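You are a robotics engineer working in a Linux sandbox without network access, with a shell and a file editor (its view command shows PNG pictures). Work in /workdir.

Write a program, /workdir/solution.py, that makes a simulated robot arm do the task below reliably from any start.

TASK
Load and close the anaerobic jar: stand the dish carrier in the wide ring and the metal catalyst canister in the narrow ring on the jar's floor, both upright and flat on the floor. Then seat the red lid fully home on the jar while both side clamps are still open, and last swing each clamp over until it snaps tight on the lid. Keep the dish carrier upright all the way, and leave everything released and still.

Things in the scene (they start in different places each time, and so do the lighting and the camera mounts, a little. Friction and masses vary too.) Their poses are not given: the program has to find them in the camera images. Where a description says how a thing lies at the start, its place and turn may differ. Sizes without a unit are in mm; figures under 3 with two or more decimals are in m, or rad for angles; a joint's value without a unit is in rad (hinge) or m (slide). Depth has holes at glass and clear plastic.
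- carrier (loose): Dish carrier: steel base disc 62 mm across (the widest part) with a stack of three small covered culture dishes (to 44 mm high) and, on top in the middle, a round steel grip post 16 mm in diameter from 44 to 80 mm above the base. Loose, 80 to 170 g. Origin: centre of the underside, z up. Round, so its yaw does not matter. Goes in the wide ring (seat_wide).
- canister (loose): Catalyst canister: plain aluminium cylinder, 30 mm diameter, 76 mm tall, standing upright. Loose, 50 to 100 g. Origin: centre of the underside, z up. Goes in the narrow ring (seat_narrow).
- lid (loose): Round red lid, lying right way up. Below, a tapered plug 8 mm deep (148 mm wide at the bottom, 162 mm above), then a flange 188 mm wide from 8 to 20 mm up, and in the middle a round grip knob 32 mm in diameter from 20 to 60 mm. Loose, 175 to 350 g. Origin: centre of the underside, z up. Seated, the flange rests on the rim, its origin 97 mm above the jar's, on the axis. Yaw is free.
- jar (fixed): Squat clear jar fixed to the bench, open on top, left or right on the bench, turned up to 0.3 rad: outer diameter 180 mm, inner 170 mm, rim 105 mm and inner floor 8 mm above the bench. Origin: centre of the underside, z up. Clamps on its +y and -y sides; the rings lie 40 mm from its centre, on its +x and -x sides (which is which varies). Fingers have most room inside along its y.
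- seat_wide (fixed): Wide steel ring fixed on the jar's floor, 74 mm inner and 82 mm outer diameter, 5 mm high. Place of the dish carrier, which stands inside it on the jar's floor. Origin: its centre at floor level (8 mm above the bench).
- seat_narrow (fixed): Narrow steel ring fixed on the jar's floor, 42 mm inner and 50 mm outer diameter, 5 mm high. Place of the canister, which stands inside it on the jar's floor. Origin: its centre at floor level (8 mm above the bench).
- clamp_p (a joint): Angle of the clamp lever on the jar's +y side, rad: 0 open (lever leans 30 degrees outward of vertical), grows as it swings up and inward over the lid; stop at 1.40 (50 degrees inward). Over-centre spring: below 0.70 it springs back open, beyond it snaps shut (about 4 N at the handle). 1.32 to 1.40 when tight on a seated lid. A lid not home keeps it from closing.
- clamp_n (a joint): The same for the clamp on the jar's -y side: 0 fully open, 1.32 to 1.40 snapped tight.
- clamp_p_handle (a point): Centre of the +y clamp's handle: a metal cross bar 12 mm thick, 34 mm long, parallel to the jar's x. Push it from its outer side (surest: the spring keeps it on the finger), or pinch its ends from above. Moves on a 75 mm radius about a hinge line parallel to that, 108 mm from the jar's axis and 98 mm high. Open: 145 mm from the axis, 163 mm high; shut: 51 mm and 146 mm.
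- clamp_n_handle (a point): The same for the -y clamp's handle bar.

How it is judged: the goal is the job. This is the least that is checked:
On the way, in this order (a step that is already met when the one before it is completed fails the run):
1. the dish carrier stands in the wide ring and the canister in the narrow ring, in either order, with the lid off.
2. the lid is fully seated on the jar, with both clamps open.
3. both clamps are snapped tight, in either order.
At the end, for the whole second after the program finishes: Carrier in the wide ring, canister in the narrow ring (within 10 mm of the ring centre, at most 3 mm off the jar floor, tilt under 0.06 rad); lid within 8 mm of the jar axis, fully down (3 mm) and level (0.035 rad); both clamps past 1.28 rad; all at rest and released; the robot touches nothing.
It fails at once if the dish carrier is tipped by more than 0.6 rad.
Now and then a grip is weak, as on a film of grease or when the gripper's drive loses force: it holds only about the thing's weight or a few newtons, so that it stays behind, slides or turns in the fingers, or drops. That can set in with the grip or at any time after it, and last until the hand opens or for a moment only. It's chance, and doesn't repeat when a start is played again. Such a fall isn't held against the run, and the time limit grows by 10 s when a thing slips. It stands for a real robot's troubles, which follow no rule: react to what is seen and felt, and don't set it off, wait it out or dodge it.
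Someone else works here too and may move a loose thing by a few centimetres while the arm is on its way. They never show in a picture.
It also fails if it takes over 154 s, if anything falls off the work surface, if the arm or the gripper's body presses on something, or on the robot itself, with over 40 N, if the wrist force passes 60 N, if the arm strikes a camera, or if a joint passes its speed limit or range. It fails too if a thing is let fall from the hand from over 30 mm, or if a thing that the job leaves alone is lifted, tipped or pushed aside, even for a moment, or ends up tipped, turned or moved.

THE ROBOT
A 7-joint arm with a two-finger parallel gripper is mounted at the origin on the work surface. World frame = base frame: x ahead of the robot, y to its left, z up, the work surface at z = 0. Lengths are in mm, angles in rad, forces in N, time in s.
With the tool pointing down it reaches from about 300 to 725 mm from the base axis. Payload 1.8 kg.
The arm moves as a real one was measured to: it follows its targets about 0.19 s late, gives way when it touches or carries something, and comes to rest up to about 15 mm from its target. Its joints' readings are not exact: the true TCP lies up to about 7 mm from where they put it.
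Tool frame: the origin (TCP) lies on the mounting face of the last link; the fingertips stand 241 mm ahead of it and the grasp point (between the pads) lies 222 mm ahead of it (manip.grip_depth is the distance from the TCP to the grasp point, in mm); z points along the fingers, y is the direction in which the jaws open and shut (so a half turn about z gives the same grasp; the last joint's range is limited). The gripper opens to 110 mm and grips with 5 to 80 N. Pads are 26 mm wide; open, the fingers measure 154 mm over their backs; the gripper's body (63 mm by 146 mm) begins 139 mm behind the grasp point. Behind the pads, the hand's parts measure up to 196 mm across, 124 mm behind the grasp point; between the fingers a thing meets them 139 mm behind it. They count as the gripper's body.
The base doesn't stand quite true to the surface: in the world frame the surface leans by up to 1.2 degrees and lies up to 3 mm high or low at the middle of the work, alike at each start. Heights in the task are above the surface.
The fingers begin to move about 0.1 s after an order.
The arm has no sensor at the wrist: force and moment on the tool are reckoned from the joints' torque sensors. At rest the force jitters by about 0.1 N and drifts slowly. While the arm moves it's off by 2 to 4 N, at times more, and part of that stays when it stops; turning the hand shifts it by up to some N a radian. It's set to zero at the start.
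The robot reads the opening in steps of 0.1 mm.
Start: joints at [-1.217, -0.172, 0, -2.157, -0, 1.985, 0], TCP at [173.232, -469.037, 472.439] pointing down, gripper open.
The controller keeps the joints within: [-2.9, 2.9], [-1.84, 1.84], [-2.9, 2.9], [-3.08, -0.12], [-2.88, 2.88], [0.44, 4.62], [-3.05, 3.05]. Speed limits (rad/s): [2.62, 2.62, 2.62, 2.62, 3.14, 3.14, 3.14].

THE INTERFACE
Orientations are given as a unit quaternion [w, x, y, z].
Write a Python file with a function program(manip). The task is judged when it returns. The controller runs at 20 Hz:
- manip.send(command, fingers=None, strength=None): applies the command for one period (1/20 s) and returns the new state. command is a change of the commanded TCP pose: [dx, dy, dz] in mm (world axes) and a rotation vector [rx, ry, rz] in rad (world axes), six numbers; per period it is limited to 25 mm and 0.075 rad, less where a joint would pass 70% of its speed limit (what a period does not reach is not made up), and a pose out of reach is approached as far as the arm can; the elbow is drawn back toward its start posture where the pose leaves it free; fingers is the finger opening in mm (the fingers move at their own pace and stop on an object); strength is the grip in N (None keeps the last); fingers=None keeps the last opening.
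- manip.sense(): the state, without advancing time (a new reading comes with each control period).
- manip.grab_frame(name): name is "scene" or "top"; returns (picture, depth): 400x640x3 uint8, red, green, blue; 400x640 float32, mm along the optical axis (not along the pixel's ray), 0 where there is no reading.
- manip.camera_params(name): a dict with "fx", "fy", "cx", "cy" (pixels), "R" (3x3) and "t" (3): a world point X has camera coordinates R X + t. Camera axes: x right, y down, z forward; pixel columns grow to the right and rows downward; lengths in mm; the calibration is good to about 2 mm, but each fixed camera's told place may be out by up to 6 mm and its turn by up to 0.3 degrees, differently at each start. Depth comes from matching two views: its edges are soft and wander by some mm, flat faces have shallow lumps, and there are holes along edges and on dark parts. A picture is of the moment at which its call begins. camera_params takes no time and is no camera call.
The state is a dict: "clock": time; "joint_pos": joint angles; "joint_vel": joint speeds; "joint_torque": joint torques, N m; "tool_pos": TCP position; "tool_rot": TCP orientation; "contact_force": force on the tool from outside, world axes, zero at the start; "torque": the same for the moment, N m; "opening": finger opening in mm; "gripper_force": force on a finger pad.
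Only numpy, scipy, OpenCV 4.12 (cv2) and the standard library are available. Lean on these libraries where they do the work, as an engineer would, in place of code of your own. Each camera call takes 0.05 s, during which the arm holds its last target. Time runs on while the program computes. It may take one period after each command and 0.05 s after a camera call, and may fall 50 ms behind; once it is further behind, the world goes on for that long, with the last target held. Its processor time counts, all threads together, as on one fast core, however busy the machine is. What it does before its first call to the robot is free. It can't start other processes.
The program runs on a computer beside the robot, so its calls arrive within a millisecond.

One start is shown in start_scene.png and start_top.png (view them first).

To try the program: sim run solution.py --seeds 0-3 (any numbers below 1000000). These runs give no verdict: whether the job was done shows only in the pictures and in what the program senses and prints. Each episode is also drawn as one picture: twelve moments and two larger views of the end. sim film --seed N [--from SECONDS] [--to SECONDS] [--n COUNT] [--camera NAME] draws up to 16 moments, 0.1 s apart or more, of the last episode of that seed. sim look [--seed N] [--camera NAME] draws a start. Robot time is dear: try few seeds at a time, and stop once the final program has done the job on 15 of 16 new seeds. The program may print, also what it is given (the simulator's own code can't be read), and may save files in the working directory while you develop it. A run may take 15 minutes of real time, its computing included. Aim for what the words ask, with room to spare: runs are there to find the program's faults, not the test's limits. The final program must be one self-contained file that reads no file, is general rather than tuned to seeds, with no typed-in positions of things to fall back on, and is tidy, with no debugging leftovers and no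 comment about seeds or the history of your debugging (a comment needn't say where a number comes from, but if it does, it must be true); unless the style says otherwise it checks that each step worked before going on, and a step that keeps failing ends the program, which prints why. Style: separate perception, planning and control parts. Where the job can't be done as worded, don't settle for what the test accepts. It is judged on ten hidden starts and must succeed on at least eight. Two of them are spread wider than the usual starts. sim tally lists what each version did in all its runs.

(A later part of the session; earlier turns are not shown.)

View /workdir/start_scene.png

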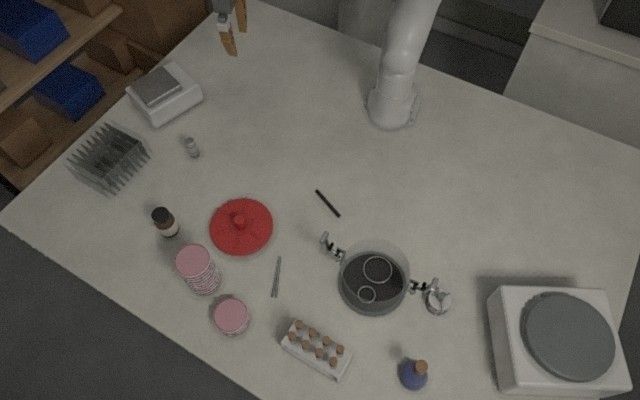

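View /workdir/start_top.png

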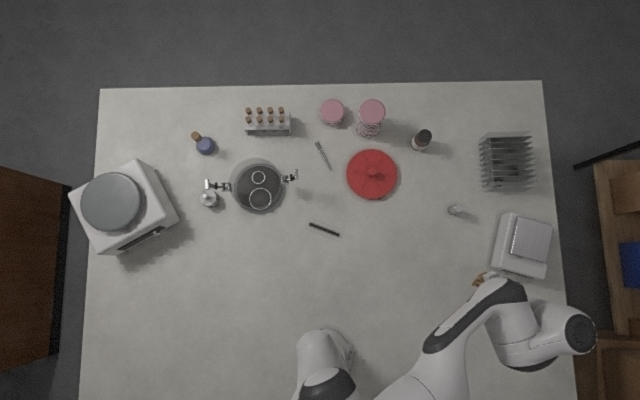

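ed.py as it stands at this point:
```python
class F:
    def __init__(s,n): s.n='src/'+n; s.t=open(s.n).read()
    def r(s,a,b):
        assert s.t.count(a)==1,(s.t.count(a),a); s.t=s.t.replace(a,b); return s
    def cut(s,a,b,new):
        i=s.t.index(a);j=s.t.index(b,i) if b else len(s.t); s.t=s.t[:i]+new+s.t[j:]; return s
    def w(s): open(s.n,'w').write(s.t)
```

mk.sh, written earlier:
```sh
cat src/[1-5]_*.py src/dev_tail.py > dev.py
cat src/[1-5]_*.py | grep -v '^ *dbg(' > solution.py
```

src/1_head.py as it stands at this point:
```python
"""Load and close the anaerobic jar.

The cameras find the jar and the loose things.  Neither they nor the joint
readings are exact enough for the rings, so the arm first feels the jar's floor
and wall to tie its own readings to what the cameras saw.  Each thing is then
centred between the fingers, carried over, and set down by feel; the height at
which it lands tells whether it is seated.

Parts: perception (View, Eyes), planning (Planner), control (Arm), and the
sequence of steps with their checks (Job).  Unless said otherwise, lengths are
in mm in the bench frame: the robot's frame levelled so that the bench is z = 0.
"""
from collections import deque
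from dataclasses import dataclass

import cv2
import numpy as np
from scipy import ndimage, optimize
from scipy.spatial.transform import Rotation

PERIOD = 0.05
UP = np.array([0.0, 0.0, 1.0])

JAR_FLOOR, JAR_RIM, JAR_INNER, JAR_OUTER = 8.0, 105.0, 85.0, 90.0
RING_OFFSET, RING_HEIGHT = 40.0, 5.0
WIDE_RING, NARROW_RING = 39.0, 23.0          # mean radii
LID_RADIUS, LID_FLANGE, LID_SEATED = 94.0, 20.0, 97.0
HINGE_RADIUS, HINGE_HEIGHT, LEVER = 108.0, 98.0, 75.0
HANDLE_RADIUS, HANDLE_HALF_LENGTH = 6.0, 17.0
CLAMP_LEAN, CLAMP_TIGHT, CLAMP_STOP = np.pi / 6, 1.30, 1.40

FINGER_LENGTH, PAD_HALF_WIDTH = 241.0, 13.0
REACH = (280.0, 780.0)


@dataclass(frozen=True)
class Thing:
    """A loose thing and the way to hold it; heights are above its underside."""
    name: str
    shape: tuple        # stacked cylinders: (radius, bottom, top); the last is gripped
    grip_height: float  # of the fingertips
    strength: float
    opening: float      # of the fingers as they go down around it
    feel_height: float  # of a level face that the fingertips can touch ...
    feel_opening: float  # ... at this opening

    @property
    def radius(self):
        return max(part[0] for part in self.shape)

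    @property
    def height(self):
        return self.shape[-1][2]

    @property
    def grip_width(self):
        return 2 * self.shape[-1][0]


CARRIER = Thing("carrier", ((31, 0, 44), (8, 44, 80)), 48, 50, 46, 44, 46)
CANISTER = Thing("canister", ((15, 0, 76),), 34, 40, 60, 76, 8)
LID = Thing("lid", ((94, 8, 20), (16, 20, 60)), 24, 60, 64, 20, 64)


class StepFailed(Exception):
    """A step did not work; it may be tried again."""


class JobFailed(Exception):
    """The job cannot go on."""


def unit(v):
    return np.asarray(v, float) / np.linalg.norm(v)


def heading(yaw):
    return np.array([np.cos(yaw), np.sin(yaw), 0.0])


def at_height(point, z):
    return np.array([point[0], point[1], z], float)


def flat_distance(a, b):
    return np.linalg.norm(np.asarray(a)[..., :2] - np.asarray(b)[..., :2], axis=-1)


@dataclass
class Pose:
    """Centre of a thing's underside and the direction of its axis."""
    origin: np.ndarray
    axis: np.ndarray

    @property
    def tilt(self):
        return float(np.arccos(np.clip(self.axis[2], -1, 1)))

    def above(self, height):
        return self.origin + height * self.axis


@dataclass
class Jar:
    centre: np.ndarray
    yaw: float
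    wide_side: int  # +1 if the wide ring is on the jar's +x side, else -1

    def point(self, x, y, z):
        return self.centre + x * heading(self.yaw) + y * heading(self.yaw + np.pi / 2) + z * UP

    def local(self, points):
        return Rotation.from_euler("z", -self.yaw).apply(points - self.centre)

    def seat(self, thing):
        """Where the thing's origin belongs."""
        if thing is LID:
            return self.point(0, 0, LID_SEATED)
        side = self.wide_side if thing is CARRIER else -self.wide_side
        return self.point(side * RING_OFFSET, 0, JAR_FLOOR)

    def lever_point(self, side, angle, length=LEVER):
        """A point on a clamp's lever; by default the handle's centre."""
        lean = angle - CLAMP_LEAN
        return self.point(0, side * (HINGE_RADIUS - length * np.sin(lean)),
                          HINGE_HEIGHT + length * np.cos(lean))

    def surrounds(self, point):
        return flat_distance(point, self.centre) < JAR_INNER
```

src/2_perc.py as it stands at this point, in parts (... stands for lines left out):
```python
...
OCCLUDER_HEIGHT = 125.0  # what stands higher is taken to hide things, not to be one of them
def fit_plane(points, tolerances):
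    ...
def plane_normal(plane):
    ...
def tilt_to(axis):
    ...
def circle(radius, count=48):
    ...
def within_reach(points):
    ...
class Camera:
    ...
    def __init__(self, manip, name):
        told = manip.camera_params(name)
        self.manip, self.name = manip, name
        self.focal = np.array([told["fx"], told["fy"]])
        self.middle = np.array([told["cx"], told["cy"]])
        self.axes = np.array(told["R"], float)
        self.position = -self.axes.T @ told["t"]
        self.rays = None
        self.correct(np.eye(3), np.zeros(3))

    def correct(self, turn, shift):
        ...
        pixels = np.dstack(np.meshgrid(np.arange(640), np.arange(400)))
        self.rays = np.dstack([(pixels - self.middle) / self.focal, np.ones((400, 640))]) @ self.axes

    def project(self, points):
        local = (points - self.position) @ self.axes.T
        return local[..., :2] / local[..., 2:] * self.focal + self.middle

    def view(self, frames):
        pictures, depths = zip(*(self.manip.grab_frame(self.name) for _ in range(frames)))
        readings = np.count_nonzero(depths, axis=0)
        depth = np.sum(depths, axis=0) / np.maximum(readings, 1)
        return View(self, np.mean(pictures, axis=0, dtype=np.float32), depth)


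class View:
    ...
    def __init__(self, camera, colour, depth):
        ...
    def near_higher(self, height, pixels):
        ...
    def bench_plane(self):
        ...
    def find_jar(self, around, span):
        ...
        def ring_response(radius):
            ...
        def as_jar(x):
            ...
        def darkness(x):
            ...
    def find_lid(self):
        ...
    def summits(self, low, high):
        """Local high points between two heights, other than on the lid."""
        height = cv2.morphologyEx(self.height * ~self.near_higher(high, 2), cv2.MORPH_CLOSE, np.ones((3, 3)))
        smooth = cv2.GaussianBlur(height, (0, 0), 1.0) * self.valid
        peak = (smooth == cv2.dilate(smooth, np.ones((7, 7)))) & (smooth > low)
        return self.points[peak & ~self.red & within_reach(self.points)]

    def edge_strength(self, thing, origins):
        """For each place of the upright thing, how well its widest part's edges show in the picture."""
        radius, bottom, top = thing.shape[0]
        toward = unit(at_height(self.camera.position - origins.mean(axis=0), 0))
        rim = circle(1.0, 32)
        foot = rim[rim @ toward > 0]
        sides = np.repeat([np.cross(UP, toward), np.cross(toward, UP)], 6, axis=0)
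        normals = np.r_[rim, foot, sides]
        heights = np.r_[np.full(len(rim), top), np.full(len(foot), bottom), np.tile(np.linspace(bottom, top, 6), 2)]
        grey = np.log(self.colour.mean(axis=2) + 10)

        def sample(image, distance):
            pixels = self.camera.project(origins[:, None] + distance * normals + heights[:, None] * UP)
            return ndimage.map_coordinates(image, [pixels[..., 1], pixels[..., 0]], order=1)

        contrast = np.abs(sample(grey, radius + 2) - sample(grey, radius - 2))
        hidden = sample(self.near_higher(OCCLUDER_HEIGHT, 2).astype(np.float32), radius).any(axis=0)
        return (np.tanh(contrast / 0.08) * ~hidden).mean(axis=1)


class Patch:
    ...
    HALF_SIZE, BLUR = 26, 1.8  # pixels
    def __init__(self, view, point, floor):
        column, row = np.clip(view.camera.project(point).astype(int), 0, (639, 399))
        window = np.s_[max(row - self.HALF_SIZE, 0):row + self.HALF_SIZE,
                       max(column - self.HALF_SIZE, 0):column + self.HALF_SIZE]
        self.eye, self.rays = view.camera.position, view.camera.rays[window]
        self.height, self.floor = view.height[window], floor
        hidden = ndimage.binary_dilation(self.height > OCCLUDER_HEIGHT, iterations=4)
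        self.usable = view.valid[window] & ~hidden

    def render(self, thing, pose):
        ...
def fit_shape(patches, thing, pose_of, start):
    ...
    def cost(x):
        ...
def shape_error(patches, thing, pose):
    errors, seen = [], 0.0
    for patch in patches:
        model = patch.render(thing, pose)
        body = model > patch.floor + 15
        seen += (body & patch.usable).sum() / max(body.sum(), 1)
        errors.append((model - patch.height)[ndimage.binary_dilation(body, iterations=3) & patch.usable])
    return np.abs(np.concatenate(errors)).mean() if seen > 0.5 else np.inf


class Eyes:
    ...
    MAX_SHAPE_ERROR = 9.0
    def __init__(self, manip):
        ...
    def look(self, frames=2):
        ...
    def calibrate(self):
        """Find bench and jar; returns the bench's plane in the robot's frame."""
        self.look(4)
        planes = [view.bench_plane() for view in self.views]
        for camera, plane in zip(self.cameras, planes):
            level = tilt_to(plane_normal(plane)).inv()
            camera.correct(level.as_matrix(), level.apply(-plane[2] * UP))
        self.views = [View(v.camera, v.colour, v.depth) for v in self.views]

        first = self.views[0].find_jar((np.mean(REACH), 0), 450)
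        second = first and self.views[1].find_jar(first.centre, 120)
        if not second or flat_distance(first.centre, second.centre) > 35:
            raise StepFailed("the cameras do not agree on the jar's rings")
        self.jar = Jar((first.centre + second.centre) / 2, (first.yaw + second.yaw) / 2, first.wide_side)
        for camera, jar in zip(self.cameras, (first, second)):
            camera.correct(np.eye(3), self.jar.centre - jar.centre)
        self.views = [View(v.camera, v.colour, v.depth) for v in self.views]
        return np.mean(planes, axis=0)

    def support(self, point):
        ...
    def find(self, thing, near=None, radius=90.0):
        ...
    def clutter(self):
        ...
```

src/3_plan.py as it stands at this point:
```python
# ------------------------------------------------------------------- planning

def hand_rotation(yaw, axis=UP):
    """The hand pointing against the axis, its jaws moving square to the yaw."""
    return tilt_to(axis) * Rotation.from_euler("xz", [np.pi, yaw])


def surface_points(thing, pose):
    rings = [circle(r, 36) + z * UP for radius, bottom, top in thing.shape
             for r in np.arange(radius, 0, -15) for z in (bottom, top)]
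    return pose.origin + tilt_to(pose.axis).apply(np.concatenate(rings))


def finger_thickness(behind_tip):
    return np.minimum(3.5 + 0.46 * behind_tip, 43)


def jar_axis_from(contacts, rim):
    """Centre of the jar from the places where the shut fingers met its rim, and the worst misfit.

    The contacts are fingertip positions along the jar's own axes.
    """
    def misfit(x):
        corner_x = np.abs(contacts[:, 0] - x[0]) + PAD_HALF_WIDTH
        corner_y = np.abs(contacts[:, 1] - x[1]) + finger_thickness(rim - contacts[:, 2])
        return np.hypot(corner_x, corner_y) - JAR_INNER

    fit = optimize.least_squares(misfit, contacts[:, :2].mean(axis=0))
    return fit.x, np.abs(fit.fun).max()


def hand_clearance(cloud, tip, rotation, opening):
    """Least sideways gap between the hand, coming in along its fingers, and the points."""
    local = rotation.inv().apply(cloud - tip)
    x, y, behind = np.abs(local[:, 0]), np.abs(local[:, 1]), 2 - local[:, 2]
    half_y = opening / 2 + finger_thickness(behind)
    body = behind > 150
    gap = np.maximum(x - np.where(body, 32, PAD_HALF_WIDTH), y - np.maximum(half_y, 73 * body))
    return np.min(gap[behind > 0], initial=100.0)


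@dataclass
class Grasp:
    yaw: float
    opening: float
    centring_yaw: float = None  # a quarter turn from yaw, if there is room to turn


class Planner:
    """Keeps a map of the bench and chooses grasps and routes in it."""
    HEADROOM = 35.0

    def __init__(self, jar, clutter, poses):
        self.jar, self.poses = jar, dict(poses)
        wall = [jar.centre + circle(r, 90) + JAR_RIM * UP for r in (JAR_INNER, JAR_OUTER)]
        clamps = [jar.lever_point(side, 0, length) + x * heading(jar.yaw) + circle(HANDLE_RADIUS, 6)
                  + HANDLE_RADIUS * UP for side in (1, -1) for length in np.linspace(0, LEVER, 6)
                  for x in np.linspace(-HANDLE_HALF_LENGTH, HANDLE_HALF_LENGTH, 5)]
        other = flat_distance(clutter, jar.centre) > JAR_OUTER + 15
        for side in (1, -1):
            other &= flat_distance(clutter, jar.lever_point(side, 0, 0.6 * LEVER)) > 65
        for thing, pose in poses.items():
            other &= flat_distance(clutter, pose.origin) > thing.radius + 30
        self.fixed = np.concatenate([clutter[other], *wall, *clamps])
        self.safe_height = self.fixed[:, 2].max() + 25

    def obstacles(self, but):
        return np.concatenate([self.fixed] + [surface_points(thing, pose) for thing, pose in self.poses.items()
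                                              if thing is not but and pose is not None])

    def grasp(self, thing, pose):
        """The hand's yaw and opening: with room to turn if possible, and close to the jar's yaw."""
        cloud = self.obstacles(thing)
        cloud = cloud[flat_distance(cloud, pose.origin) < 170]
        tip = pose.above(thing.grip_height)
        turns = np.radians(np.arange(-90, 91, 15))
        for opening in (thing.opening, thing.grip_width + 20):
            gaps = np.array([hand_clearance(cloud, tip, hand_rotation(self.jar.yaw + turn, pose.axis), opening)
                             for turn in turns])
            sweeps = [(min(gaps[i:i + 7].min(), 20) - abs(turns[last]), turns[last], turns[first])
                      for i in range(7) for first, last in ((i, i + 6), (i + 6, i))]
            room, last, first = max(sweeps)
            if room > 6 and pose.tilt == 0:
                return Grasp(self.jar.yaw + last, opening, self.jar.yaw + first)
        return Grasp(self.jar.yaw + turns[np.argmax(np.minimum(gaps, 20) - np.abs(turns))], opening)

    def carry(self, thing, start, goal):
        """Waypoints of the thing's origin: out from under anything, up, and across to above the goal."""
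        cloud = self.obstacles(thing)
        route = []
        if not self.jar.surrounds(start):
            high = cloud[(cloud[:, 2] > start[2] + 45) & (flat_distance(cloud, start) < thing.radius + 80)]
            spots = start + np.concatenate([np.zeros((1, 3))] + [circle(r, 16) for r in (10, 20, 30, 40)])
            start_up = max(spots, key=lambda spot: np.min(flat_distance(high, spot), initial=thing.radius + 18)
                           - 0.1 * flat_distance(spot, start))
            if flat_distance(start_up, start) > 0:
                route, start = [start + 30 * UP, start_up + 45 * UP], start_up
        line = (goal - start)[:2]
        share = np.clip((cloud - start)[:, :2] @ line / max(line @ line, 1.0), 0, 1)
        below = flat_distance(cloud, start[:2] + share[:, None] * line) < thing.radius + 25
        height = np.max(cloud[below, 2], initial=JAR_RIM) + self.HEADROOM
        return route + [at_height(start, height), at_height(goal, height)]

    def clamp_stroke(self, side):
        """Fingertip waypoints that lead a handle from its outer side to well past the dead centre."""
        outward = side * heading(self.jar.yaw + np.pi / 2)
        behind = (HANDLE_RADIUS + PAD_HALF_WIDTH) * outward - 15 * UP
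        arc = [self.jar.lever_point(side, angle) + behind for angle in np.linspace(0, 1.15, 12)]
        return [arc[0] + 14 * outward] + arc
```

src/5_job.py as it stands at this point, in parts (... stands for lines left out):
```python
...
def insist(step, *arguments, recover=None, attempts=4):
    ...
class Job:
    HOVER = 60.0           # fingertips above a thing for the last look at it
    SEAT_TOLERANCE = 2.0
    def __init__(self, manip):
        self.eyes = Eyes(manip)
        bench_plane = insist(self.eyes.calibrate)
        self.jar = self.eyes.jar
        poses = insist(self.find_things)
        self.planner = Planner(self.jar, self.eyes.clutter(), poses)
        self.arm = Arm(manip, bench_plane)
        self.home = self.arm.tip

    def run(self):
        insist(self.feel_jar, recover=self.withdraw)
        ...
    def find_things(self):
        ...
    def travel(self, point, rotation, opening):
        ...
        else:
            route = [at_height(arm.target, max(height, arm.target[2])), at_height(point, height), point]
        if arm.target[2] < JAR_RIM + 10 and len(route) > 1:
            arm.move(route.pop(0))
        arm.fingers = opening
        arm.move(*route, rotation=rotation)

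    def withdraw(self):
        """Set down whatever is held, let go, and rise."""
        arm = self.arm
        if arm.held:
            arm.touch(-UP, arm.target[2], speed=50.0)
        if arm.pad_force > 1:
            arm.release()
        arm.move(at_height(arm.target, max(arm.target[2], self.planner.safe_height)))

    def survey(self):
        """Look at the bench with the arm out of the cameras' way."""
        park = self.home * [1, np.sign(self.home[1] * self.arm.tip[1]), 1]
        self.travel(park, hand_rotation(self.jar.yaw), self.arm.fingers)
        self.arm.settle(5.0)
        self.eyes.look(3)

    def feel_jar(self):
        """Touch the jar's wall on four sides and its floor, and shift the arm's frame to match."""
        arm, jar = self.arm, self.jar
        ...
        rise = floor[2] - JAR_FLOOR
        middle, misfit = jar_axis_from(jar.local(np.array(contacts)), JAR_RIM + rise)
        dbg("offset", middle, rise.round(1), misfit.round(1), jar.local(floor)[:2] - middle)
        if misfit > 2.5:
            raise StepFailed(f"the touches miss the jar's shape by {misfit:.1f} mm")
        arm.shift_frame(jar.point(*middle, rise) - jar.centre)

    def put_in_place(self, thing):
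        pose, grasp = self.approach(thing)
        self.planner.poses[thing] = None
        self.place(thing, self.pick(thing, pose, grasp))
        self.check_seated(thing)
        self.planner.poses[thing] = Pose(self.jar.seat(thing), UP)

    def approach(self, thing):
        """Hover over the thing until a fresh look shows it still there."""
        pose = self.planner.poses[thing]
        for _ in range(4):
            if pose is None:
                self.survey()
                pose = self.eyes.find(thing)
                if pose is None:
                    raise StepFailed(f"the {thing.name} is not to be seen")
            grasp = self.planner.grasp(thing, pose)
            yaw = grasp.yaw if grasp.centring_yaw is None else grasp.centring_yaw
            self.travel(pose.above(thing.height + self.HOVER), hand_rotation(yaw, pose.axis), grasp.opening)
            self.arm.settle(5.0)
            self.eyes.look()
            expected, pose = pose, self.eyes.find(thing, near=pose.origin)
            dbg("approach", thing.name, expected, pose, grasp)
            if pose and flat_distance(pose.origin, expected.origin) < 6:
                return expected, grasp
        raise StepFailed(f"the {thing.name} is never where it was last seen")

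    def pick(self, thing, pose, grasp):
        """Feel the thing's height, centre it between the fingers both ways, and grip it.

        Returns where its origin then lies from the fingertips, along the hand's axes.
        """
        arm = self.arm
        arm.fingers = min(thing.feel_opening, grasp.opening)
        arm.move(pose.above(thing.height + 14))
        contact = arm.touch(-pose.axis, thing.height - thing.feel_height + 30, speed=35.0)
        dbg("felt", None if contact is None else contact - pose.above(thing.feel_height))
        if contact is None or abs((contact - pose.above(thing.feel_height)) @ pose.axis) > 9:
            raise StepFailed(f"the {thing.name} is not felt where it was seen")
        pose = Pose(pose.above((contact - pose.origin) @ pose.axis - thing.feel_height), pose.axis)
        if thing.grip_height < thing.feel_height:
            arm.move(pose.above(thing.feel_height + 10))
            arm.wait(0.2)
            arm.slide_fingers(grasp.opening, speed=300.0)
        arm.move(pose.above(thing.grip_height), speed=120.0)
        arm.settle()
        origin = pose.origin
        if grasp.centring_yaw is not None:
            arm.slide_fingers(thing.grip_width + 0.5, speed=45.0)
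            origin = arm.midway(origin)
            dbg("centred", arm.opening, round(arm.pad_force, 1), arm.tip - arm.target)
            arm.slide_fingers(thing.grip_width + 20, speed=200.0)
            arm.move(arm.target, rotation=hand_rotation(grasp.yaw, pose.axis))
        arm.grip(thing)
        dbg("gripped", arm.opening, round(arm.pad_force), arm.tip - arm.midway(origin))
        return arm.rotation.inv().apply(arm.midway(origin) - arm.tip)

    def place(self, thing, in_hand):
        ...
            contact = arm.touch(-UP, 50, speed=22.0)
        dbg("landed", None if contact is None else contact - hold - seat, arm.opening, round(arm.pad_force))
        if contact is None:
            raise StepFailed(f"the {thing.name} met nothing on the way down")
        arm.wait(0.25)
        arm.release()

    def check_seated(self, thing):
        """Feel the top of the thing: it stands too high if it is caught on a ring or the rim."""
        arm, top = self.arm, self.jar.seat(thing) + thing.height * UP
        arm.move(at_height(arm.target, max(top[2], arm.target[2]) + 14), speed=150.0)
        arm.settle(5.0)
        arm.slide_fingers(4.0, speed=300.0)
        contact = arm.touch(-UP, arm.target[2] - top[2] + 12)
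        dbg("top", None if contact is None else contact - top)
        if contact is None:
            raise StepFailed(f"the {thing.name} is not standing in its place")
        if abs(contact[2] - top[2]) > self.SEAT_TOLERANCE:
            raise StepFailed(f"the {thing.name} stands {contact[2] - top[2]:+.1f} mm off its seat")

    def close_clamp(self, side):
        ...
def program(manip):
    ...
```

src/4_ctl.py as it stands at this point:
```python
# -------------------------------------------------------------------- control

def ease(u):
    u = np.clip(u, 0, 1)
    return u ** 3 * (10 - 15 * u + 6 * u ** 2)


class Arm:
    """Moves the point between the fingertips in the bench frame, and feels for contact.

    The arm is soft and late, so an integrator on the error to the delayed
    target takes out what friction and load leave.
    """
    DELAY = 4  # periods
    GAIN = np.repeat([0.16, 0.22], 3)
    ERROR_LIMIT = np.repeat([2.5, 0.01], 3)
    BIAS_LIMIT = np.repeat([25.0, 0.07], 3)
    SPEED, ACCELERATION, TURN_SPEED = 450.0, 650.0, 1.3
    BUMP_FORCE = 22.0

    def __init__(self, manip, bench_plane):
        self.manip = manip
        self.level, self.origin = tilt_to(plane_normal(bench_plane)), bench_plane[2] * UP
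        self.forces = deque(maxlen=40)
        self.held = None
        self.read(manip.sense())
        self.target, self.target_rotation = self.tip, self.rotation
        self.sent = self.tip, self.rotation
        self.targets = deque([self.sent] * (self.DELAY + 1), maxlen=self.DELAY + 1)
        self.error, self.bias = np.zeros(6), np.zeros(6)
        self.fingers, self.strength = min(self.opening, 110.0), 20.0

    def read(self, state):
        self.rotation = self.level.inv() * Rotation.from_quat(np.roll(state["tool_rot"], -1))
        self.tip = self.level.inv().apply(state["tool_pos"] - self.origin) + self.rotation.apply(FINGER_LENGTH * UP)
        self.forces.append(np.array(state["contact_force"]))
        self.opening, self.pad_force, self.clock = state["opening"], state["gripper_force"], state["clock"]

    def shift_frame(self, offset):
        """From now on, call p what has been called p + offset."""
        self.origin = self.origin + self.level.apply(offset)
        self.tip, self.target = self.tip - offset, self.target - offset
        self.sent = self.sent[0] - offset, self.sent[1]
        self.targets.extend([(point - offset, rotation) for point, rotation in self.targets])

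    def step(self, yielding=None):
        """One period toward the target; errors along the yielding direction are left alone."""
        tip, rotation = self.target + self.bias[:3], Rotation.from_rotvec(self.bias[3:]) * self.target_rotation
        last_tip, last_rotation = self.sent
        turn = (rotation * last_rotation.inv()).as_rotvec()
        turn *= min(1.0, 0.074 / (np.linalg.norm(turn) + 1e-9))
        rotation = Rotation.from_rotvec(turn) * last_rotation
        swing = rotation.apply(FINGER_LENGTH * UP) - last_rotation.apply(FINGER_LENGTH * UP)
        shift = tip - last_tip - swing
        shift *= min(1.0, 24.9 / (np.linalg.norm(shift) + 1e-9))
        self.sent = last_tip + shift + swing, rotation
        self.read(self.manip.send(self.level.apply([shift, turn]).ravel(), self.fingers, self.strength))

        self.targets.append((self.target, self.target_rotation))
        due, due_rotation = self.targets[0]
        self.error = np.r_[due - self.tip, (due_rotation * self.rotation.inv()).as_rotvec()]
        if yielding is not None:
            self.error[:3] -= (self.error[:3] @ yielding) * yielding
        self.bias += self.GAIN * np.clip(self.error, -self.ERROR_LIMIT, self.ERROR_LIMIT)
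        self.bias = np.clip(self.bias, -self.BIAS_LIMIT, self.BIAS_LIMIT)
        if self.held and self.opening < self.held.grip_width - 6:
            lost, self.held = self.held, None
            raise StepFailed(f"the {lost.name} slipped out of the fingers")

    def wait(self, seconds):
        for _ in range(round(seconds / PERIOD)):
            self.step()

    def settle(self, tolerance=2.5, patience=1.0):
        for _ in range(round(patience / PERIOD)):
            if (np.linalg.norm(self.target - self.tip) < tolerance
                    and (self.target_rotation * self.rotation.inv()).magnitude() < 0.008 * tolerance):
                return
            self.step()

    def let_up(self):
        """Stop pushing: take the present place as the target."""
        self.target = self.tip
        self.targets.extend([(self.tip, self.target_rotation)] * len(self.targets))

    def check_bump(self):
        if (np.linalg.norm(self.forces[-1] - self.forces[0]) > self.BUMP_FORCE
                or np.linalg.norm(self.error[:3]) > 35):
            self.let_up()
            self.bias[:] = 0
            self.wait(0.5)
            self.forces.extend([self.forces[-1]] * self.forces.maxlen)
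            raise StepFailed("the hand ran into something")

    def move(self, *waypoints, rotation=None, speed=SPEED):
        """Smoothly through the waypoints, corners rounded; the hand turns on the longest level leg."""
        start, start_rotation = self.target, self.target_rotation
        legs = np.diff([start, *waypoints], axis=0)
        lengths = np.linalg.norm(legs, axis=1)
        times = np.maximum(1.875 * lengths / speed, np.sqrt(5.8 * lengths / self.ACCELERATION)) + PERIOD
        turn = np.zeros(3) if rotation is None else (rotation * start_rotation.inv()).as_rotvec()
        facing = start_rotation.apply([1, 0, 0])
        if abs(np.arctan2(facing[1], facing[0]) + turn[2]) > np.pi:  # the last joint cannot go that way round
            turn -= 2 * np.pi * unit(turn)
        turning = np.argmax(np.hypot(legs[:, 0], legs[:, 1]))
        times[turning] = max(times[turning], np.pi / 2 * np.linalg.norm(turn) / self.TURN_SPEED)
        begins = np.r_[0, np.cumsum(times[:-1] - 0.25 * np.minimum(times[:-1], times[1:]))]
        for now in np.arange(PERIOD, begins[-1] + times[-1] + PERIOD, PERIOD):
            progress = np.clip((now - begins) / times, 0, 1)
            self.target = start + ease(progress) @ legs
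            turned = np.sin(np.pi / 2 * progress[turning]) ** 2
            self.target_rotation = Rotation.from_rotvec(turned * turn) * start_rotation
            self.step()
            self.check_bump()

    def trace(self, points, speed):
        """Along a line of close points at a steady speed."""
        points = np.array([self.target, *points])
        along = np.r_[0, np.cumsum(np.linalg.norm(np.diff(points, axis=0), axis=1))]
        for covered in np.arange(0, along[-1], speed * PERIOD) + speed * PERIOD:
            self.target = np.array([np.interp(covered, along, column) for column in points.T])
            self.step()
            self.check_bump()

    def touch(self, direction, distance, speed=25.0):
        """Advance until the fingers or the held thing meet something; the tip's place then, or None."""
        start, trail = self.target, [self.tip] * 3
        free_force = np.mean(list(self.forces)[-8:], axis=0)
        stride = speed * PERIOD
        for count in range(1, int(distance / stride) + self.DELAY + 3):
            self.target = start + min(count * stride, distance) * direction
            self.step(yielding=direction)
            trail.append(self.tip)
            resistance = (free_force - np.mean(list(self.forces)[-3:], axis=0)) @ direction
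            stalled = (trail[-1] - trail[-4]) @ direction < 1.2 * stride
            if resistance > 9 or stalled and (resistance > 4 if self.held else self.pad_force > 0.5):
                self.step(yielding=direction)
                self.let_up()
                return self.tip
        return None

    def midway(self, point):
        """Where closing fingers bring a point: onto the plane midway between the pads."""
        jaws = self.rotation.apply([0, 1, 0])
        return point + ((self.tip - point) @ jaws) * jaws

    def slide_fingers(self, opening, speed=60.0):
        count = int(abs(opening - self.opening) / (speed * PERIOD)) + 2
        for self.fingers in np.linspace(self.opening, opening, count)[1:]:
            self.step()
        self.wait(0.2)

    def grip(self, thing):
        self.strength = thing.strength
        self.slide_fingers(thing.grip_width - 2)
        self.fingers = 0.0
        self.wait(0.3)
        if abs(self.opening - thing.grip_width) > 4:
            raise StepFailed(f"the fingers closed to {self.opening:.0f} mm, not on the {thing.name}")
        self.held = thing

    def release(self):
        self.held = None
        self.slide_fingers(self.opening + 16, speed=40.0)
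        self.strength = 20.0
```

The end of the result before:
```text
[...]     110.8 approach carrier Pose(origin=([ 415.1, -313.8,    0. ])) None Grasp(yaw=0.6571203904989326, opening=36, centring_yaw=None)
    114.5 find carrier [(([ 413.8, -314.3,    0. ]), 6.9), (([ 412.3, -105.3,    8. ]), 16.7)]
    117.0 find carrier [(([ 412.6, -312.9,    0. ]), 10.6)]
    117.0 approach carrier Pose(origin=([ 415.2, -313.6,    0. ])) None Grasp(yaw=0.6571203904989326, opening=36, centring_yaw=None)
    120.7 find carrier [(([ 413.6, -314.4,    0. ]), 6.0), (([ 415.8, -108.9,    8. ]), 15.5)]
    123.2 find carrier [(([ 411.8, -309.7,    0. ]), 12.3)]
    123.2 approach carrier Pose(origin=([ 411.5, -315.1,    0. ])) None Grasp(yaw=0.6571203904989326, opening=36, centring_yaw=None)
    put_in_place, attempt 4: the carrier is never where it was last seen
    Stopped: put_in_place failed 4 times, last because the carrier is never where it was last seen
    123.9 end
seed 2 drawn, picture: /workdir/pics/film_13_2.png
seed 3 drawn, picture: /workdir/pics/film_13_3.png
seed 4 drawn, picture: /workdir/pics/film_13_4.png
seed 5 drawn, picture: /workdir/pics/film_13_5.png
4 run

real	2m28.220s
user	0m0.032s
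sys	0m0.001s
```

```bash
cd /workdir; cat > vv.py <<'E'
import numpy as np,pickle,cv2,sys
P,V=pickle.load(open(f'data/V{sys.argv[1]}.pkl','rb'));X=np.array(eval(sys.argv[2]),float);rows=[];print([round(v[0],1) for v in V])
for i in eval(sys.argv[3]):
    row=[]
    for n,(c,d) in zip(('top','scene'),V[i][1]):
        p=P[n];d=d/10;v,u=np.mgrid[:400,:640]
        Z=((np.stack([(u-p['cx'])/p['fx']*d,(v-p['cy'])/p['fy']*d,d],-1)-p['t'])@p['R'])[...,2]
        h=cv2.applyColorMap(np.clip(Z*1.3+30,0,255).astype(np.uint8),cv2.COLORMAP_TURBO);h[d==0]=0
        q=p['R']@X+p['t'];u=int(q[0]/q[2]*p['fx']+p['cx']);v=int(q[1]/q[2]*p['fy']+p['cy']);w=np.s_[v-45:v+45,u-45:u+45]
        row+=[cv2.resize(np.clip(c[w][...,::-1]*1.3,0,255).astype(np.uint8),None,fx=5,fy=5,interpolation=2),cv2.resize(h[w],None,fx=5,fy=5,interpolation=0)]
    rows.append(np.hstack(row))
cv2.imwrite('pics/a.png',np.vstack(rows))
E
python3 vv.py 149728 [413,-290,60] [1,3]
```

View /workdir/pics/a.png

```text
[0.5, 1.0, 20.0, 43.0, 46.8, 49.4, 53.1, 55.6, 59.2, 61.8, 63.6, 67.3, 69.9, 73.5, 76.1, 79.7, 82.3, 84.1, 87.8, 90.5]
```

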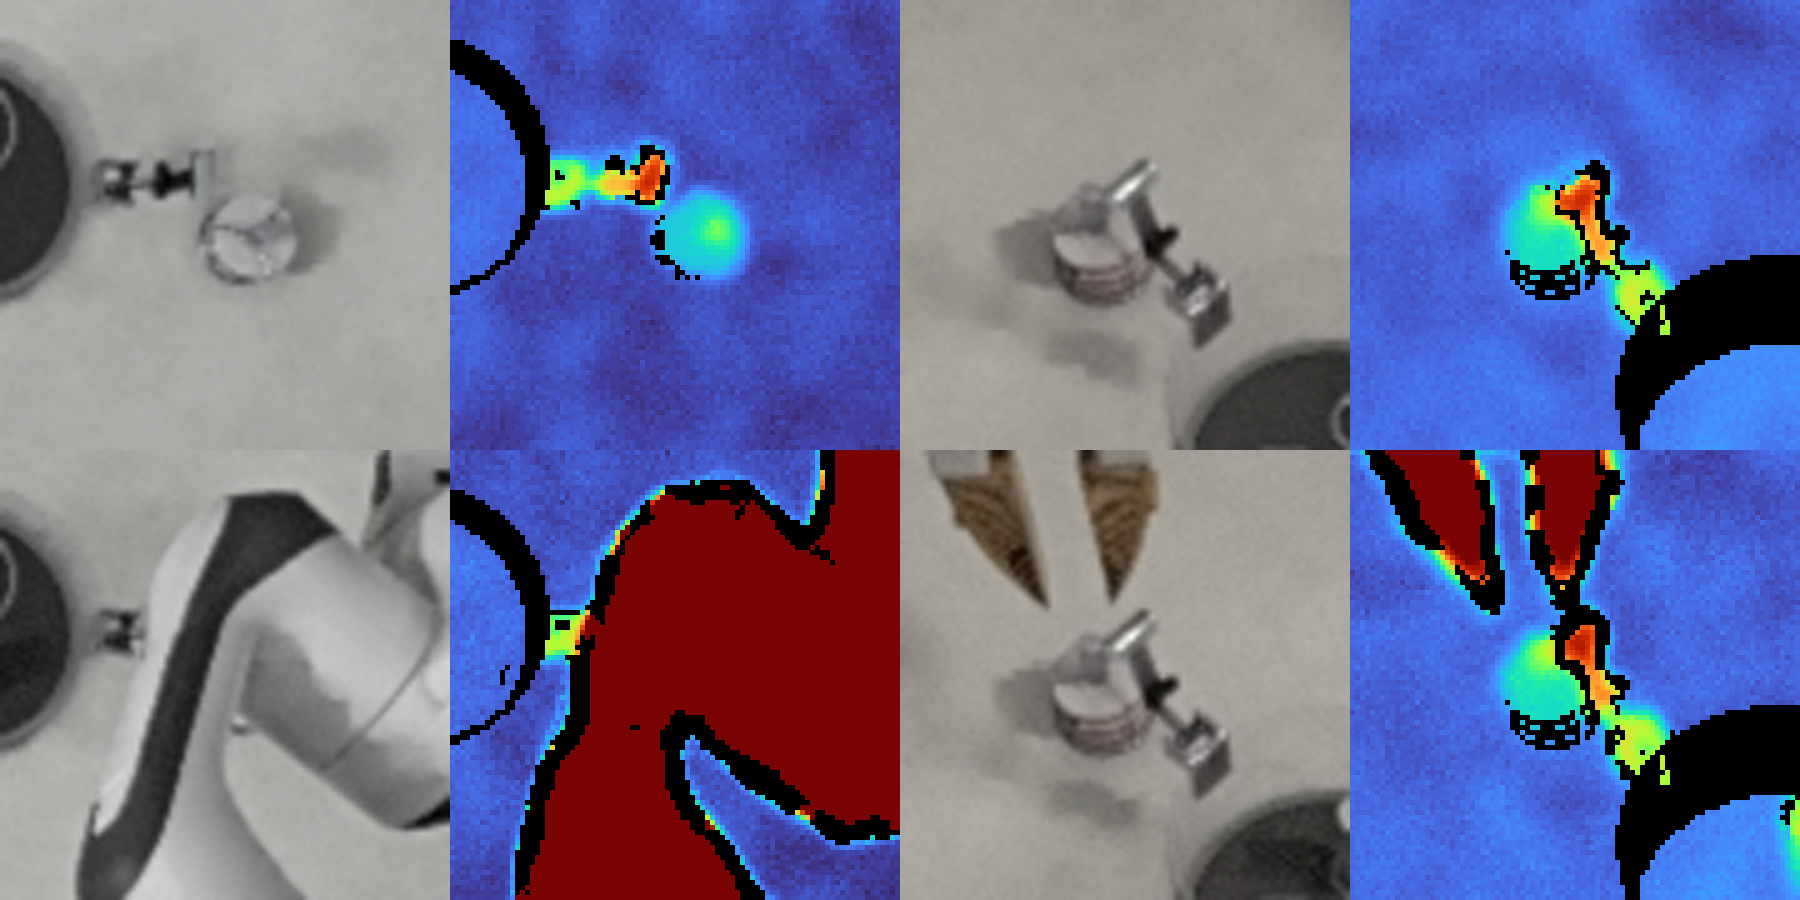

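```bash
cd /workdir; python3 - <<'E'
from ed import F
f=F('1_head.py')
f.r("    def surrounds",'''    def open_clamps(self):
        """Points that fill the room taken by the two open levers."""
        return np.array([self.lever_point(side, 0, length) + x * heading(self.yaw)
                         for side in (1, -1) for length in np.linspace(0, LEVER, 11)
                         for x in np.linspace(-HANDLE_HALF_LENGTH, HANDLE_HALF_LENGTH, 5)
                         if abs(x) < 10 or not 10 < length < LEVER])

    def surrounds''').w()
f=F('2_perc.py')
f.r("        self.rays = None\n","        self.rays = None\n        self.blocked = np.zeros((400, 640), bool)\n")
f.r("    def view(self",'''    def block(self, points):
        """Note the pixels in which these fixed points may hide a thing."""
        columns, rows = np.clip(np.round(self.project(points)).astype(int), 0, (639, 399)).T
        self.blocked[rows, columns] = True
        self.blocked = ndimage.binary_dilation(self.blocked, iterations=5)

    def view(self''')
f.r("view.valid[window] & ~hidden","view.valid[window] & ~hidden & ~view.camera.blocked[window]")
f.r("        hidden = sample(self.near_higher(OCCLUDER_HEIGHT, 2).astype(np.float32), radius).any(axis=0)","        cover = self.near_higher(OCCLUDER_HEIGHT, 2) | self.camera.blocked\n        hidden = sample(cover.astype(np.float32), radius).any(axis=0)")
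f.r("        height = cv2.morphologyEx(self.height * ~self.near_higher(high, 2), ","        cover = self.near_higher(high, 2) | self.camera.blocked\n        height = cv2.morphologyEx(self.height * ~cover, ")
f.r("self.jar.centre - jar.centre)\n","self.jar.centre - jar.centre)\n            camera.block(self.jar.open_clamps())\n")
f.r("np.abs(np.concatenate(errors)).mean()","np.minimum(np.abs(np.concatenate(errors)), 35).mean()")
f.w()
f=F('3_plan.py')
f.cut("        clamps = [","        other =","        clamps = [point + circle(HANDLE_RADIUS, 6) + HANDLE_RADIUS * UP for point in jar.open_clamps()]\n")
f.r("if there is room to turn\n","if there is room for it\n    turn_lift: float = 0.0      # how far the hand must rise to turn from one to the other\n")
f.cut("    def grasp(","    def carry",'''    def grasp(self, thing, pose):
        """Two yaws a quarter turn apart that leave the hand room, else the one that leaves most."""
        cloud = self.obstacles(thing)
        cloud = cloud[flat_distance(cloud, pose.origin) < 200]
        turns = np.radians(np.arange(-90, 91, 15))
        yaws = self.jar.yaw + turns

        def gaps(opening, lift):
            tip = pose.above(thing.grip_height + lift)
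            return np.array([hand_clearance(cloud, tip, hand_rotation(yaw, pose.axis), opening) for yaw in yaws])

        for opening in (thing.opening, thing.grip_width + 20):
            room = np.minimum(gaps(opening, 0), 2 * self.MARGIN)
            pairs = [pair for i in range(7) for pair in ((i, i + 6), (i + 6, i))]
            first, last = max(pairs, key=lambda p: min(room[p[0]], room[p[1]]) - abs(turns[p[1]]) + 0.1 * turns[p[0]])
            if min(room[first], room[last]) > self.MARGIN and pose.tilt == 0:
                swept = slice(min(first, last), max(first, last) + 1)
                lifts = (lift for lift in range(0, 150, 30)
                         if gaps(thing.grip_width + 20, lift)[swept].min() > self.MARGIN)
                return Grasp(yaws[last], opening, yaws[first], next(lifts, 150))
        return Grasp(yaws[np.argmax(room - np.abs(turns))], opening)

''')
f.r("    HEADROOM = 35.0\n","    HEADROOM = 35.0  # under a carried thing, which may slide down in the fingers\n    MARGIN = 10.0    # beside the hand\n")
f.w()
f=F('5_job.py')
f.cut("    def withdraw","    def survey",'''    def withdraw(self):
        """Let go and rise; a thing still held is first put back where it was picked up."""
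        arm = self.arm
        if arm.held:
            try:
                self.set_down(arm.held, *self.picked_at)
            except StepFailed as failure:
                if arm.held:
                    raise JobFailed(f"the {arm.held.name} cannot be put back: {failure}") from None
        if arm.pad_force > 1 and arm.opening > 6:
            arm.release()
        arm.move(at_height(arm.target, max(arm.target[2], self.planner.safe_height)))

''')
f.r("        self.home = self.arm.tip\n","        self.home = self.arm.tip\n        self.in_hand = None    # the held thing's origin from the fingertips, along the hand's axes\n        self.picked_at = None  # its place and the hand's rotation when it was gripped\n")
f.cut("    def put_in_place","    def pick(",'''    def put_in_place(self, thing):
        pose, self.planner.poses[thing] = self.planner.poses[thing], None
        self.pick(thing, *self.approach(thing, pose))
        self.set_down(thing, self.jar.seat(thing), hand_rotation(self.jar.yaw))
        self.check_seated(thing)
        self.planner.poses[thing] = Pose(self.jar.seat(thing), UP)

    def search(self, thing):
        """Look for a thing all over the bench, moving the arm aside if need be."""
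        self.survey()
        pose = self.eyes.find(thing)
        if pose is None:
            raise StepFailed(f"the {thing.name} is not to be seen")
        return pose

    def approach(self, thing, pose):
        """Hover over the thing until a fresh look shows it still there."""
        searched = False
        for _ in range(4):
            if pose is None:
                pose, searched = self.search(thing), True
            grasp = self.planner.grasp(thing, pose)
            yaw = grasp.yaw if grasp.centring_yaw is None else grasp.centring_yaw
            self.travel(pose.above(thing.height + self.HOVER), hand_rotation(yaw, pose.axis), grasp.opening)
            self.eyes.look()
            seen = self.eyes.find(thing, near=pose.origin)
            dbg("approach", thing.name, pose, seen, np.array(list(vars(grasp).values()), float))
            # Where the hand blocks the view, the look from aside has to do.
            if flat_distance(seen.origin, pose.origin) < 6 if seen else searched:
                return pose, grasp
            pose = seen
        raise StepFailed(f"the {thing.name} is never where it was last seen")

''')
f.r('''and grip it.

        Returns where its origin then lies from the fingertips, along the hand's axes.
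        """''','and grip it."""')
f.r("""            arm.move(arm.target, rotation=hand_rotation(grasp.yaw, pose.axis))
""","""            arm.move(pose.above(thing.grip_height + grasp.turn_lift), speed=120.0)
            arm.move(arm.target, rotation=hand_rotation(grasp.yaw, pose.axis))
            arm.move(pose.above(thing.grip_height), speed=100.0)
            arm.settle(4.0)
""")
f.cut("        return arm.rotation.inv()","    def check_seated",'''        self.in_hand = arm.rotation.inv().apply(arm.midway(origin) - arm.tip)
        self.picked_at = arm.midway(origin), arm.target_rotation

    def set_down(self, thing, place, rotation):
        """Carry the held thing to a place, lower it until it bears, and let go."""
        arm = self.arm
        hold = -rotation.apply(self.in_hand)
        goal = place + hold
        if flat_distance(arm.target, goal) > 3:
            route = self.planner.carry(thing, arm.target - hold, place)
            arm.move(*(point + hold for point in route), rotation=rotation)
            arm.settle(6.0)
        contact = arm.touch(-UP, max(arm.target[2] - goal[2] - 28, 0), speed=100.0)
        if contact is None:
            contact = arm.touch(-UP, 50, speed=22.0)
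        dbg("landed", None if contact is None else contact - goal, arm.opening, round(arm.pad_force))
        if contact is None:
            raise StepFailed(f"the {thing.name} met nothing on the way down")
        if contact[2] - goal[2] > thing.height - thing.grip_height:
            raise StepFailed(f"something is in the {thing.name}'s way")
        arm.wait(0.25)
        arm.release()

''')
f.w()
F('4_ctl.py').r("        self.held = thing\n","""        if self.pad_force < thing.strength / 2:
            raise StepFailed(f"the grip on the {thing.name} is only {self.pad_force:.0f} N")
        self.held = thing
""").w()
E
sh mk.sh; python3 - <<'E'
import numpy as np
for k,t,p in((26505,41.1,[508,-408]),(202804,41.4,[508,358])):
    L=np.load(f'data/L{k}.npy');r=L[np.argmin(abs(L[:,0]-t))];print(r[4:6]-p,r[6])
E
time sim run dev.py --seeds 5-9
```

```text
[-8.22055168 35.66330462] 191.38044428355363
[ -20.81595597 -215.58826144] 193.1421897962126
seed 5: ran (113.93 s, 0.43 s of it while the program computed)
  peaks (forces smoothed over 0.04 s; joint_speed as a share of its limit): {'wrist_N': 8.01, 'joint_speed': 0.52}
  printed:
    key 149728
    1.0 find carrier [(([ 414.1, -314.4,    0. ]), 3.0), (([580.4, 382.9,   0. ]), 15.2)]
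    1.1 find canister [(([576.3, 383.9,   0. ]), 4.8), (([ 418.2, -312.6,    0. ]), 14.0)]
    15.5 offset [ 3.6 -2. ] -0.1 0.6 [ -7.  -32.5]
    19.9 find canister [(([575.5, 383.4,   0. ]), 5.4)]
    19.9 approach canister Pose(origin=([579.1, 382.5,   0. ])) Pose(origin=([579.7, 383.4,   0. ])) [-0.1 60.   1.4  0. ]
    21.5 felt [-0.1  0.4  0.7]
    24.9 centred 30.654 0.0 [ 2.4  2.  -0.5]
    28.1 gripped 27.378 40 [-4.4  0.5 33.6]
    36.2 landed [ 1.8 -0.3  0.3] 27.378 40
    39.6 top [-3.9  0.2  0.5]
    42.9 find carrier [(([ 412. , -313.4,    0. ]), inf)]
    42.9 approach carrier Pose(origin=([ 415.5, -313. ,    0. ])) None [ 0.4 46.  -1.2 90. ]
    46.7 find carrier [(([ 413.3, -316. ,    0. ]), 3.8), (([ 413.6, -110.8,    8. ]), 14.9)]
    49.1 find carrier [(([ 411.9, -312.1,    0. ]), inf)]
    49.1 approach carrier Pose(origin=([ 414.7, -313.9,    0. ])) None [ 0.4 46.  -1.2 90. ]
    51.6 felt [ 1.3 -1.  -0. ]
    53.8 centred 16.614 0.1 [-0.2 -1.3  1.1]
    60.1 gripped 12.636 50 [ 1.4  0.7 48.9]
    67.1 landed [ 1.8 -0.4  0.3] 12.636 50
    70.4 top [0.1 0.2 0.2]
    74.2 approach lid Pose(origin=([491.7, 243.2,   0. ])) Pose(origin=([488.3, 243. ,   0. ])) [-0.1 64.   1.4  0. ]
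    76.8 felt [0.9 0.4 0.5]
    79.0 centred 32.643 0.2 [0.3 0.9 0.7]
    82.2 gripped 28.899 60 [-0.7  0.  25. ]
    89.1 landed [ 1.3 -0.   0.4] 27.261 60
    92.3 top [-3.1  0.2 -0.4]
    101.8 clamp [-0.1 -0.4 -4.8]
    111.4 clamp [-0.5  0.6 -5.4]
    The jar is loaded, closed and clamped.
    112.6 end
seed 6: ran (109.82 s, 0.42 s of it while the program computed)
  peaks (forces smoothed over 0.04 s; joint_speed as a share of its limit): {'wrist_N': 9.03, 'joint_speed': 0.57}
  printed:
    key 38464
    1.0 find carrier [(([ 418.8, -457.6,    0. ]), 3.5), (([621.1,  28.7,   0. ]), 15.0)]
    1.1 find canister [(([547.7, 310.2,   0. ]), 4.9), (([641. , 222.5,   0. ]), 12.0)]
    16.9 offset [ 3.7 -2.4] -4.1 0.1 [  8.3 -33.7]
    20.6 find canister [(([549.2, 308.9,   0. ]), inf)]
    20.6 approach canister Pose(origin=([547.7, 308.1,   0. ])) None [ 0.2 60.  -1.4  0. ]
    24.5 find canister [(([548.7, 309.2,   0. ]), 5.4), (([641.1, 222.5,   0. ]), 10.8)]
    27.3 find canister [(([547.1, 309.4,   0. ]), inf)]
    27.3 approach canister Pose(origin=([549.4, 307.8,   0. ])) None [ 0.2 60.  -1.4  0. ]
    28.8 felt [-1.6  2.1  0.5]
    32.3 centred 30.654 0.1 [ 2.   1.2 -0.1]
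    35.5 gripped 27.378 40 [-1.6 -0.1 33.4]
    41.4 landed [ 2.2  1.4 -0. ] 27.378 40
    44.6 top [-1.5  1.4  0.3]
    49.2 find carrier [(([ 421.1, -456.2,    0. ]), 2.6)]
    49.2 approach carrier Pose(origin=([ 417.4, -459. ,    0. ])) Pose(origin=([ 420.4, -456.2,    0. ])) [-0.1 46.   1.5  0. ]
    51.7 felt [-0.1 -0.6 -1.3]
    53.9 centred 16.614 0.1 [ 0.  -0.5  0.8]
    57.1 gripped 12.636 50 [ 1.2 -0.2 48.8]
    65.1 landed [1. 1. 0.] 12.636 50
    68.3 top [-1.2  1.   0. ]
    72.1 approach lid Pose(origin=([498.4, -57.9,   0. ])) Pose(origin=([498.3, -57. ,   0. ])) [-0.1 64.   1.5  0. ]
    74.7 felt [ 1.  -0.6 -0.6]
    76.9 centred 32.643 0.3 [0.2 0.9 0.9]
    80.1 gripped 28.899 60 [-0.1  0.1 24. ]
    85.6 landed [0.6 0.6 0.5] 28.899 60
    88.8 top [-1.4  0.8  0. ]
    98.2 clamp [-2.  -1.1 -3.8]
    107.3 clamp [ 0.2 -0.6 -4.3]
    The jar is loaded, closed and clamped.
    108.5 end
seed 7: ran (103.56 s, 0.36 s of it while the program computed)
  peaks (forces smoothed over 0.04 s; joint_speed as a share of its limit): {'wrist_N': 7.63, 'joint_speed': 0.59}
  printed:
    key 157811
    1.0 find carrier [(([414. , 374.1,   0. ]), 4.8), (([ 414.5, -445.9,    0. ]), 13.9)]
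    1.1 find canister [(([ 419.2, -439.3,    0. ]), 4.6), (([419. , 372.2,   0. ]), 13.2)]
    15.9 offset [ 7.5 -3. ] -1.0 0.5 [ -8.8 -35. ]
    19.9 find canister [(([ 418.9, -439.8,    0. ]), 5.6)]
    19.9 approach canister Pose(origin=([ 419.9, -440. ,    0. ])) Pose(origin=([ 418.2, -441.2,    0. ])) [-0.2 60.   1.4  0. ]
    21.5 felt [3.  0.9 0.2]
    25.2 centred 30.654 0.0 [ 1.2 -1.8 -1. ]
    28.4 gripped 27.378 40 [-0.8 -0.1 33.7]
    36.3 landed [ 1.3 -0.3 -0. ] 27.378 40
    39.5 top [-1.6  0.4  0.4]
    43.5 find carrier [(([410.8, 376.1,   0. ]), 4.1)]
    43.5 approach carrier Pose(origin=([412.6, 373.4,   0. ])) Pose(origin=([412.9, 373.3,   0. ])) [-0.2 46.   1.4  0. ]
    46.0 felt [1.2 0.8 0.1]
    48.1 centred 16.614 0.1 [1.2 0.9 1.1]
    51.3 gripped 12.636 50 [-1.3  0.1 48.7]
    58.5 landed [0.8 0.8 0.4] 12.636 50
    61.7 top [-2.4  0.9  0. ]
    65.5 approach lid Pose(origin=([653.6,  83.1,   0. ])) Pose(origin=([653.5,  83. ,   0. ])) [-0.2 64.   1.4  0. ]
    68.2 felt [ 0.8 -0.2  0.2]
    70.3 centred 32.643 0.3 [-0.2 -0.1  0.6]
    73.5 gripped 29.016000000000002 60 [-1.4  0.1 23.4]
    79.5 landed [0.6 0.3 0.7] 29.016000000000002 60
    82.9 top [-4.   0.3  0.1]
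    92.4 clamp [-0.  -0.3 -3.4]
    101.1 clamp [ 0.1  1.1 -4. ]
    The jar is loaded, closed and clamped.
    102.3 end
seed 8: ran (64.28 s, 0.53 s of it while the program computed)
  peaks (forces smoothed over 0.04 s; joint_speed as a share of its limit): {'wrist_N': 20.27, 'joint_speed': 0.32}
  printed:
    key 154176
    1.0 find carrier [(([ 441.3, -357. ,    0. ]), 3.8), (([473.5, 420.5,   0. ]), 14.3)]
    1.1 find canister [(([480.6, 420.8,   0. ]), 4.5), (([456.4, 181.9,   0. ]), 8.0)]
    16.7 offset [3.3 2.5] 2.9 1.1 [ -9.  -31.8]
    20.2 find canister [(([480.8, 420.8,   0. ]), 5.5)]
    20.2 approach canister Pose(origin=([481.3, 419.4,   0. ])) Pose(origin=([482.2, 421.5,   0. ])) [ 0.7 50.   nan  0. ]
    21.7 felt [ 2.3 -2.7  0.6]
    25.0 gripped 27.378 40 [ 1.5  1.2 33. ]
    31.5 landed [2.5 2.2 5.1] 27.378 40
    35.2 top None
    put_in_place, attempt 1: the canister is not standing in its place
    39.5 find canister [(([457.3, 181.5,   0. ]), 8.1), (([396.9, 266.6,   8. ]), 11.9)]
    42.3 find canister []
    42.3 approach canister Pose(origin=([457.3, 182.2,   0. ])) None [-1.4 50.   nan  0. ]
    put_in_place, attempt 2: the hand ran into something
    48.5 find canister [(([457.1, 181.9,   0. ]), 8.1), (([396.1, 265.2,   8. ]), 11.5)]
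    51.3 find canister [(([455.3, 179.5,   0. ]), inf)]
    51.3 approach canister Pose(origin=([456.4, 182.6,   0. ])) None [-1.4 50.   nan  0. ]
    put_in_place, attempt 3: the hand ran into something
    57.3 find canister [(([457.1, 182. ,   0. ]), 8.9), (([396.9, 266.7,   8. ]), 11.3)]
    60.1 find canister [(([453. , 179.9,   0. ]), inf)]
    60.1 approach canister Pose(origin=([457.8, 182.7,   0. ])) None [-1.4 50.   nan  0. ]
    put_in_place, attempt 4: the hand ran into something
    Stopped: put_in_place failed 4 times, last because the hand ran into something
    63.0 end
seed 9: ran (115.96 s, 0.66 s of it while the program computed)
  peaks (forces smoothed over 0.04 s; joint_speed as a share of its limit): {'wrist_N': 7.81, 'joint_speed': 0.58}; upsets: ['carrier was moved 22 mm at 55.6 s']
  printed:
    key 257516
    1.0 find carrier [(([412.1, 295.4,   0. ]), 4.1), (([ 385.4, -285.3,    0. ]), 14.0)]
    1.1 find canister [(([ 389.3, -278.1,    0. ]), 5.0), (([ 791. , -132.9,    0. ]), 12.1)]
    15.1 offset [ 0.6 -5.4] 5.1 1.4 [  3.7 -35.1]
    19.1 find canister [(([ 388. , -280.1,    0. ]), 4.2)]
    19.1 approach canister Pose(origin=([ 386.5, -278.8,    0. ])) Pose(origin=([ 388. , -278.7,    0. ])) [ 0.2 60.   1.7  0. ]
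    20.6 felt [ 2.6 -1.1  0.7]
    24.1 centred 30.654 0.0 [ 1.6 -0.9  0. ]
    27.2 gripped 27.378 40 [-1.4 -0.2 33.4]
    put_in_place, attempt 1: the canister slipped out of the fingers
    31.9 find canister [(([ 388.8, -272.9,    0. ]), 4.8), (([533.9, -15.6,   0. ]), 13.0)]
    34.7 find canister [(([ 387.2, -277.4,    0. ]), 4.8)]
    34.7 approach canister Pose(origin=([ 386.7, -273.6,    0. ])) Pose(origin=([ 387.9, -273.9,    0. ])) [ 0.2 60.   1.7  0. ]
    36.2 felt [ 4.6 -1.2 -0.1]
    40.0 centred 30.654 0.1 [ 1.2 -1.9 -0.3]
    43.2 gripped 26.325000000000003 40 [-0.5 -0.1 33.9]
    49.0 landed [ 2.6 -0.3 -0.8] 26.325000000000003 40
    52.3 top [-0.9 -0.2 -0.3]
    56.2 find carrier [(([393.4, 286. ,   0. ]), 5.7)]
    56.2 approach carrier Pose(origin=([412.8, 294. ,   0. ])) Pose(origin=([393.4, 281.8,   0. ])) [ 0.2 46.   1.7  0. ]
    58.1 find carrier [(([391.4, 286.2,   0. ]), 4.6)]
    58.1 approach carrier Pose(origin=([393.4, 281.8,   0. ])) Pose(origin=([392.8, 282.7,   0. ])) [ 0.2 46.   1.7  0. ]
    60.6 felt [ 1.7  1.1 -1.4]
    62.8 centred 16.614 0.0 [1.5 0.2 1.4]
    put_in_place, attempt 1: the fingers closed to 11 mm, not on the carrier
    70.9 find carrier [(([393.1, 280.9,   0. ]), 3.5), (([594.7, -99.3,   8. ]), 12.6)]
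    73.6 find carrier [(([393. , 281.6,   0. ]), 3.7)]
    73.6 approach carrier Pose(origin=([394.5, 278.1,   0. ])) Pose(origin=([394.4, 280.2,   0. ])) [ 0.2 46.   1.7  0. ]
    76.2 felt [ 1.9  1.7 -1.4]
    78.4 centred 16.614 0.0 [0.2 0.4 0.6]
    put_in_place, attempt 2: the fingers closed to 11 mm, not on the carrier
    86.6 find carrier [(([393.5, 277.3,   0. ]), 3.5), (([596.9, -95.8,   8. ]), 12.4)]
    89.3 find carrier [(([392.3, 278. ,   0. ]), 4.5)]
    89.3 approach carrier Pose(origin=([395.6, 274.5,   0. ])) Pose(origin=([391.6, 273.8,   0. ])) [ 0.2 46.   1.7  0. ]
    91.8 felt [ 1.5  1.4 -1.4]
    94.0 centred 16.614 0.1 [0.3 1.3 1.2]
    put_in_place, attempt 3: the fingers closed to 11 mm, not on the carrier
    102.3 find carrier [(([395.6, 273.3,   0. ]), 4.6), (([596.6, -98.4,   8. ]), 12.9)]
    105.0 find carrier [(([392.6, 274.3,   0. ]), 4.9)]
    105.0 approach carrier Pose(origin=([395.6, 271.2,   0. ])) Pose(origin=([394. , 271.5,   0. ])) [ 0.2 46.   1.7  0. ]
    107.5 felt [ 1.6  1.4 -1.4]
    109.7 centred 16.614 0.1 [0.3 1.4 1.2]
    put_in_place, attempt 4: the fingers closed to 11 mm, not on the carrier
    Stopped: put_in_place failed 4 times, last because the fingers closed to 11 mm, not on the carrier
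    114.7 end
seed 5 drawn, picture: /workdir/pics/film_18_5.png
seed 6 drawn, picture: /workdir/pics/film_18_6.png
seed 7 drawn, picture: /workdir/pics/film_18_7.png
seed 8 drawn, picture: /workdir/pics/film_18_8.png
seed 9 drawn, picture: /workdir/pics/film_18_9.png
5 run

real	3m16.841s
user	0m0.027s
sys	0m0.004s
```

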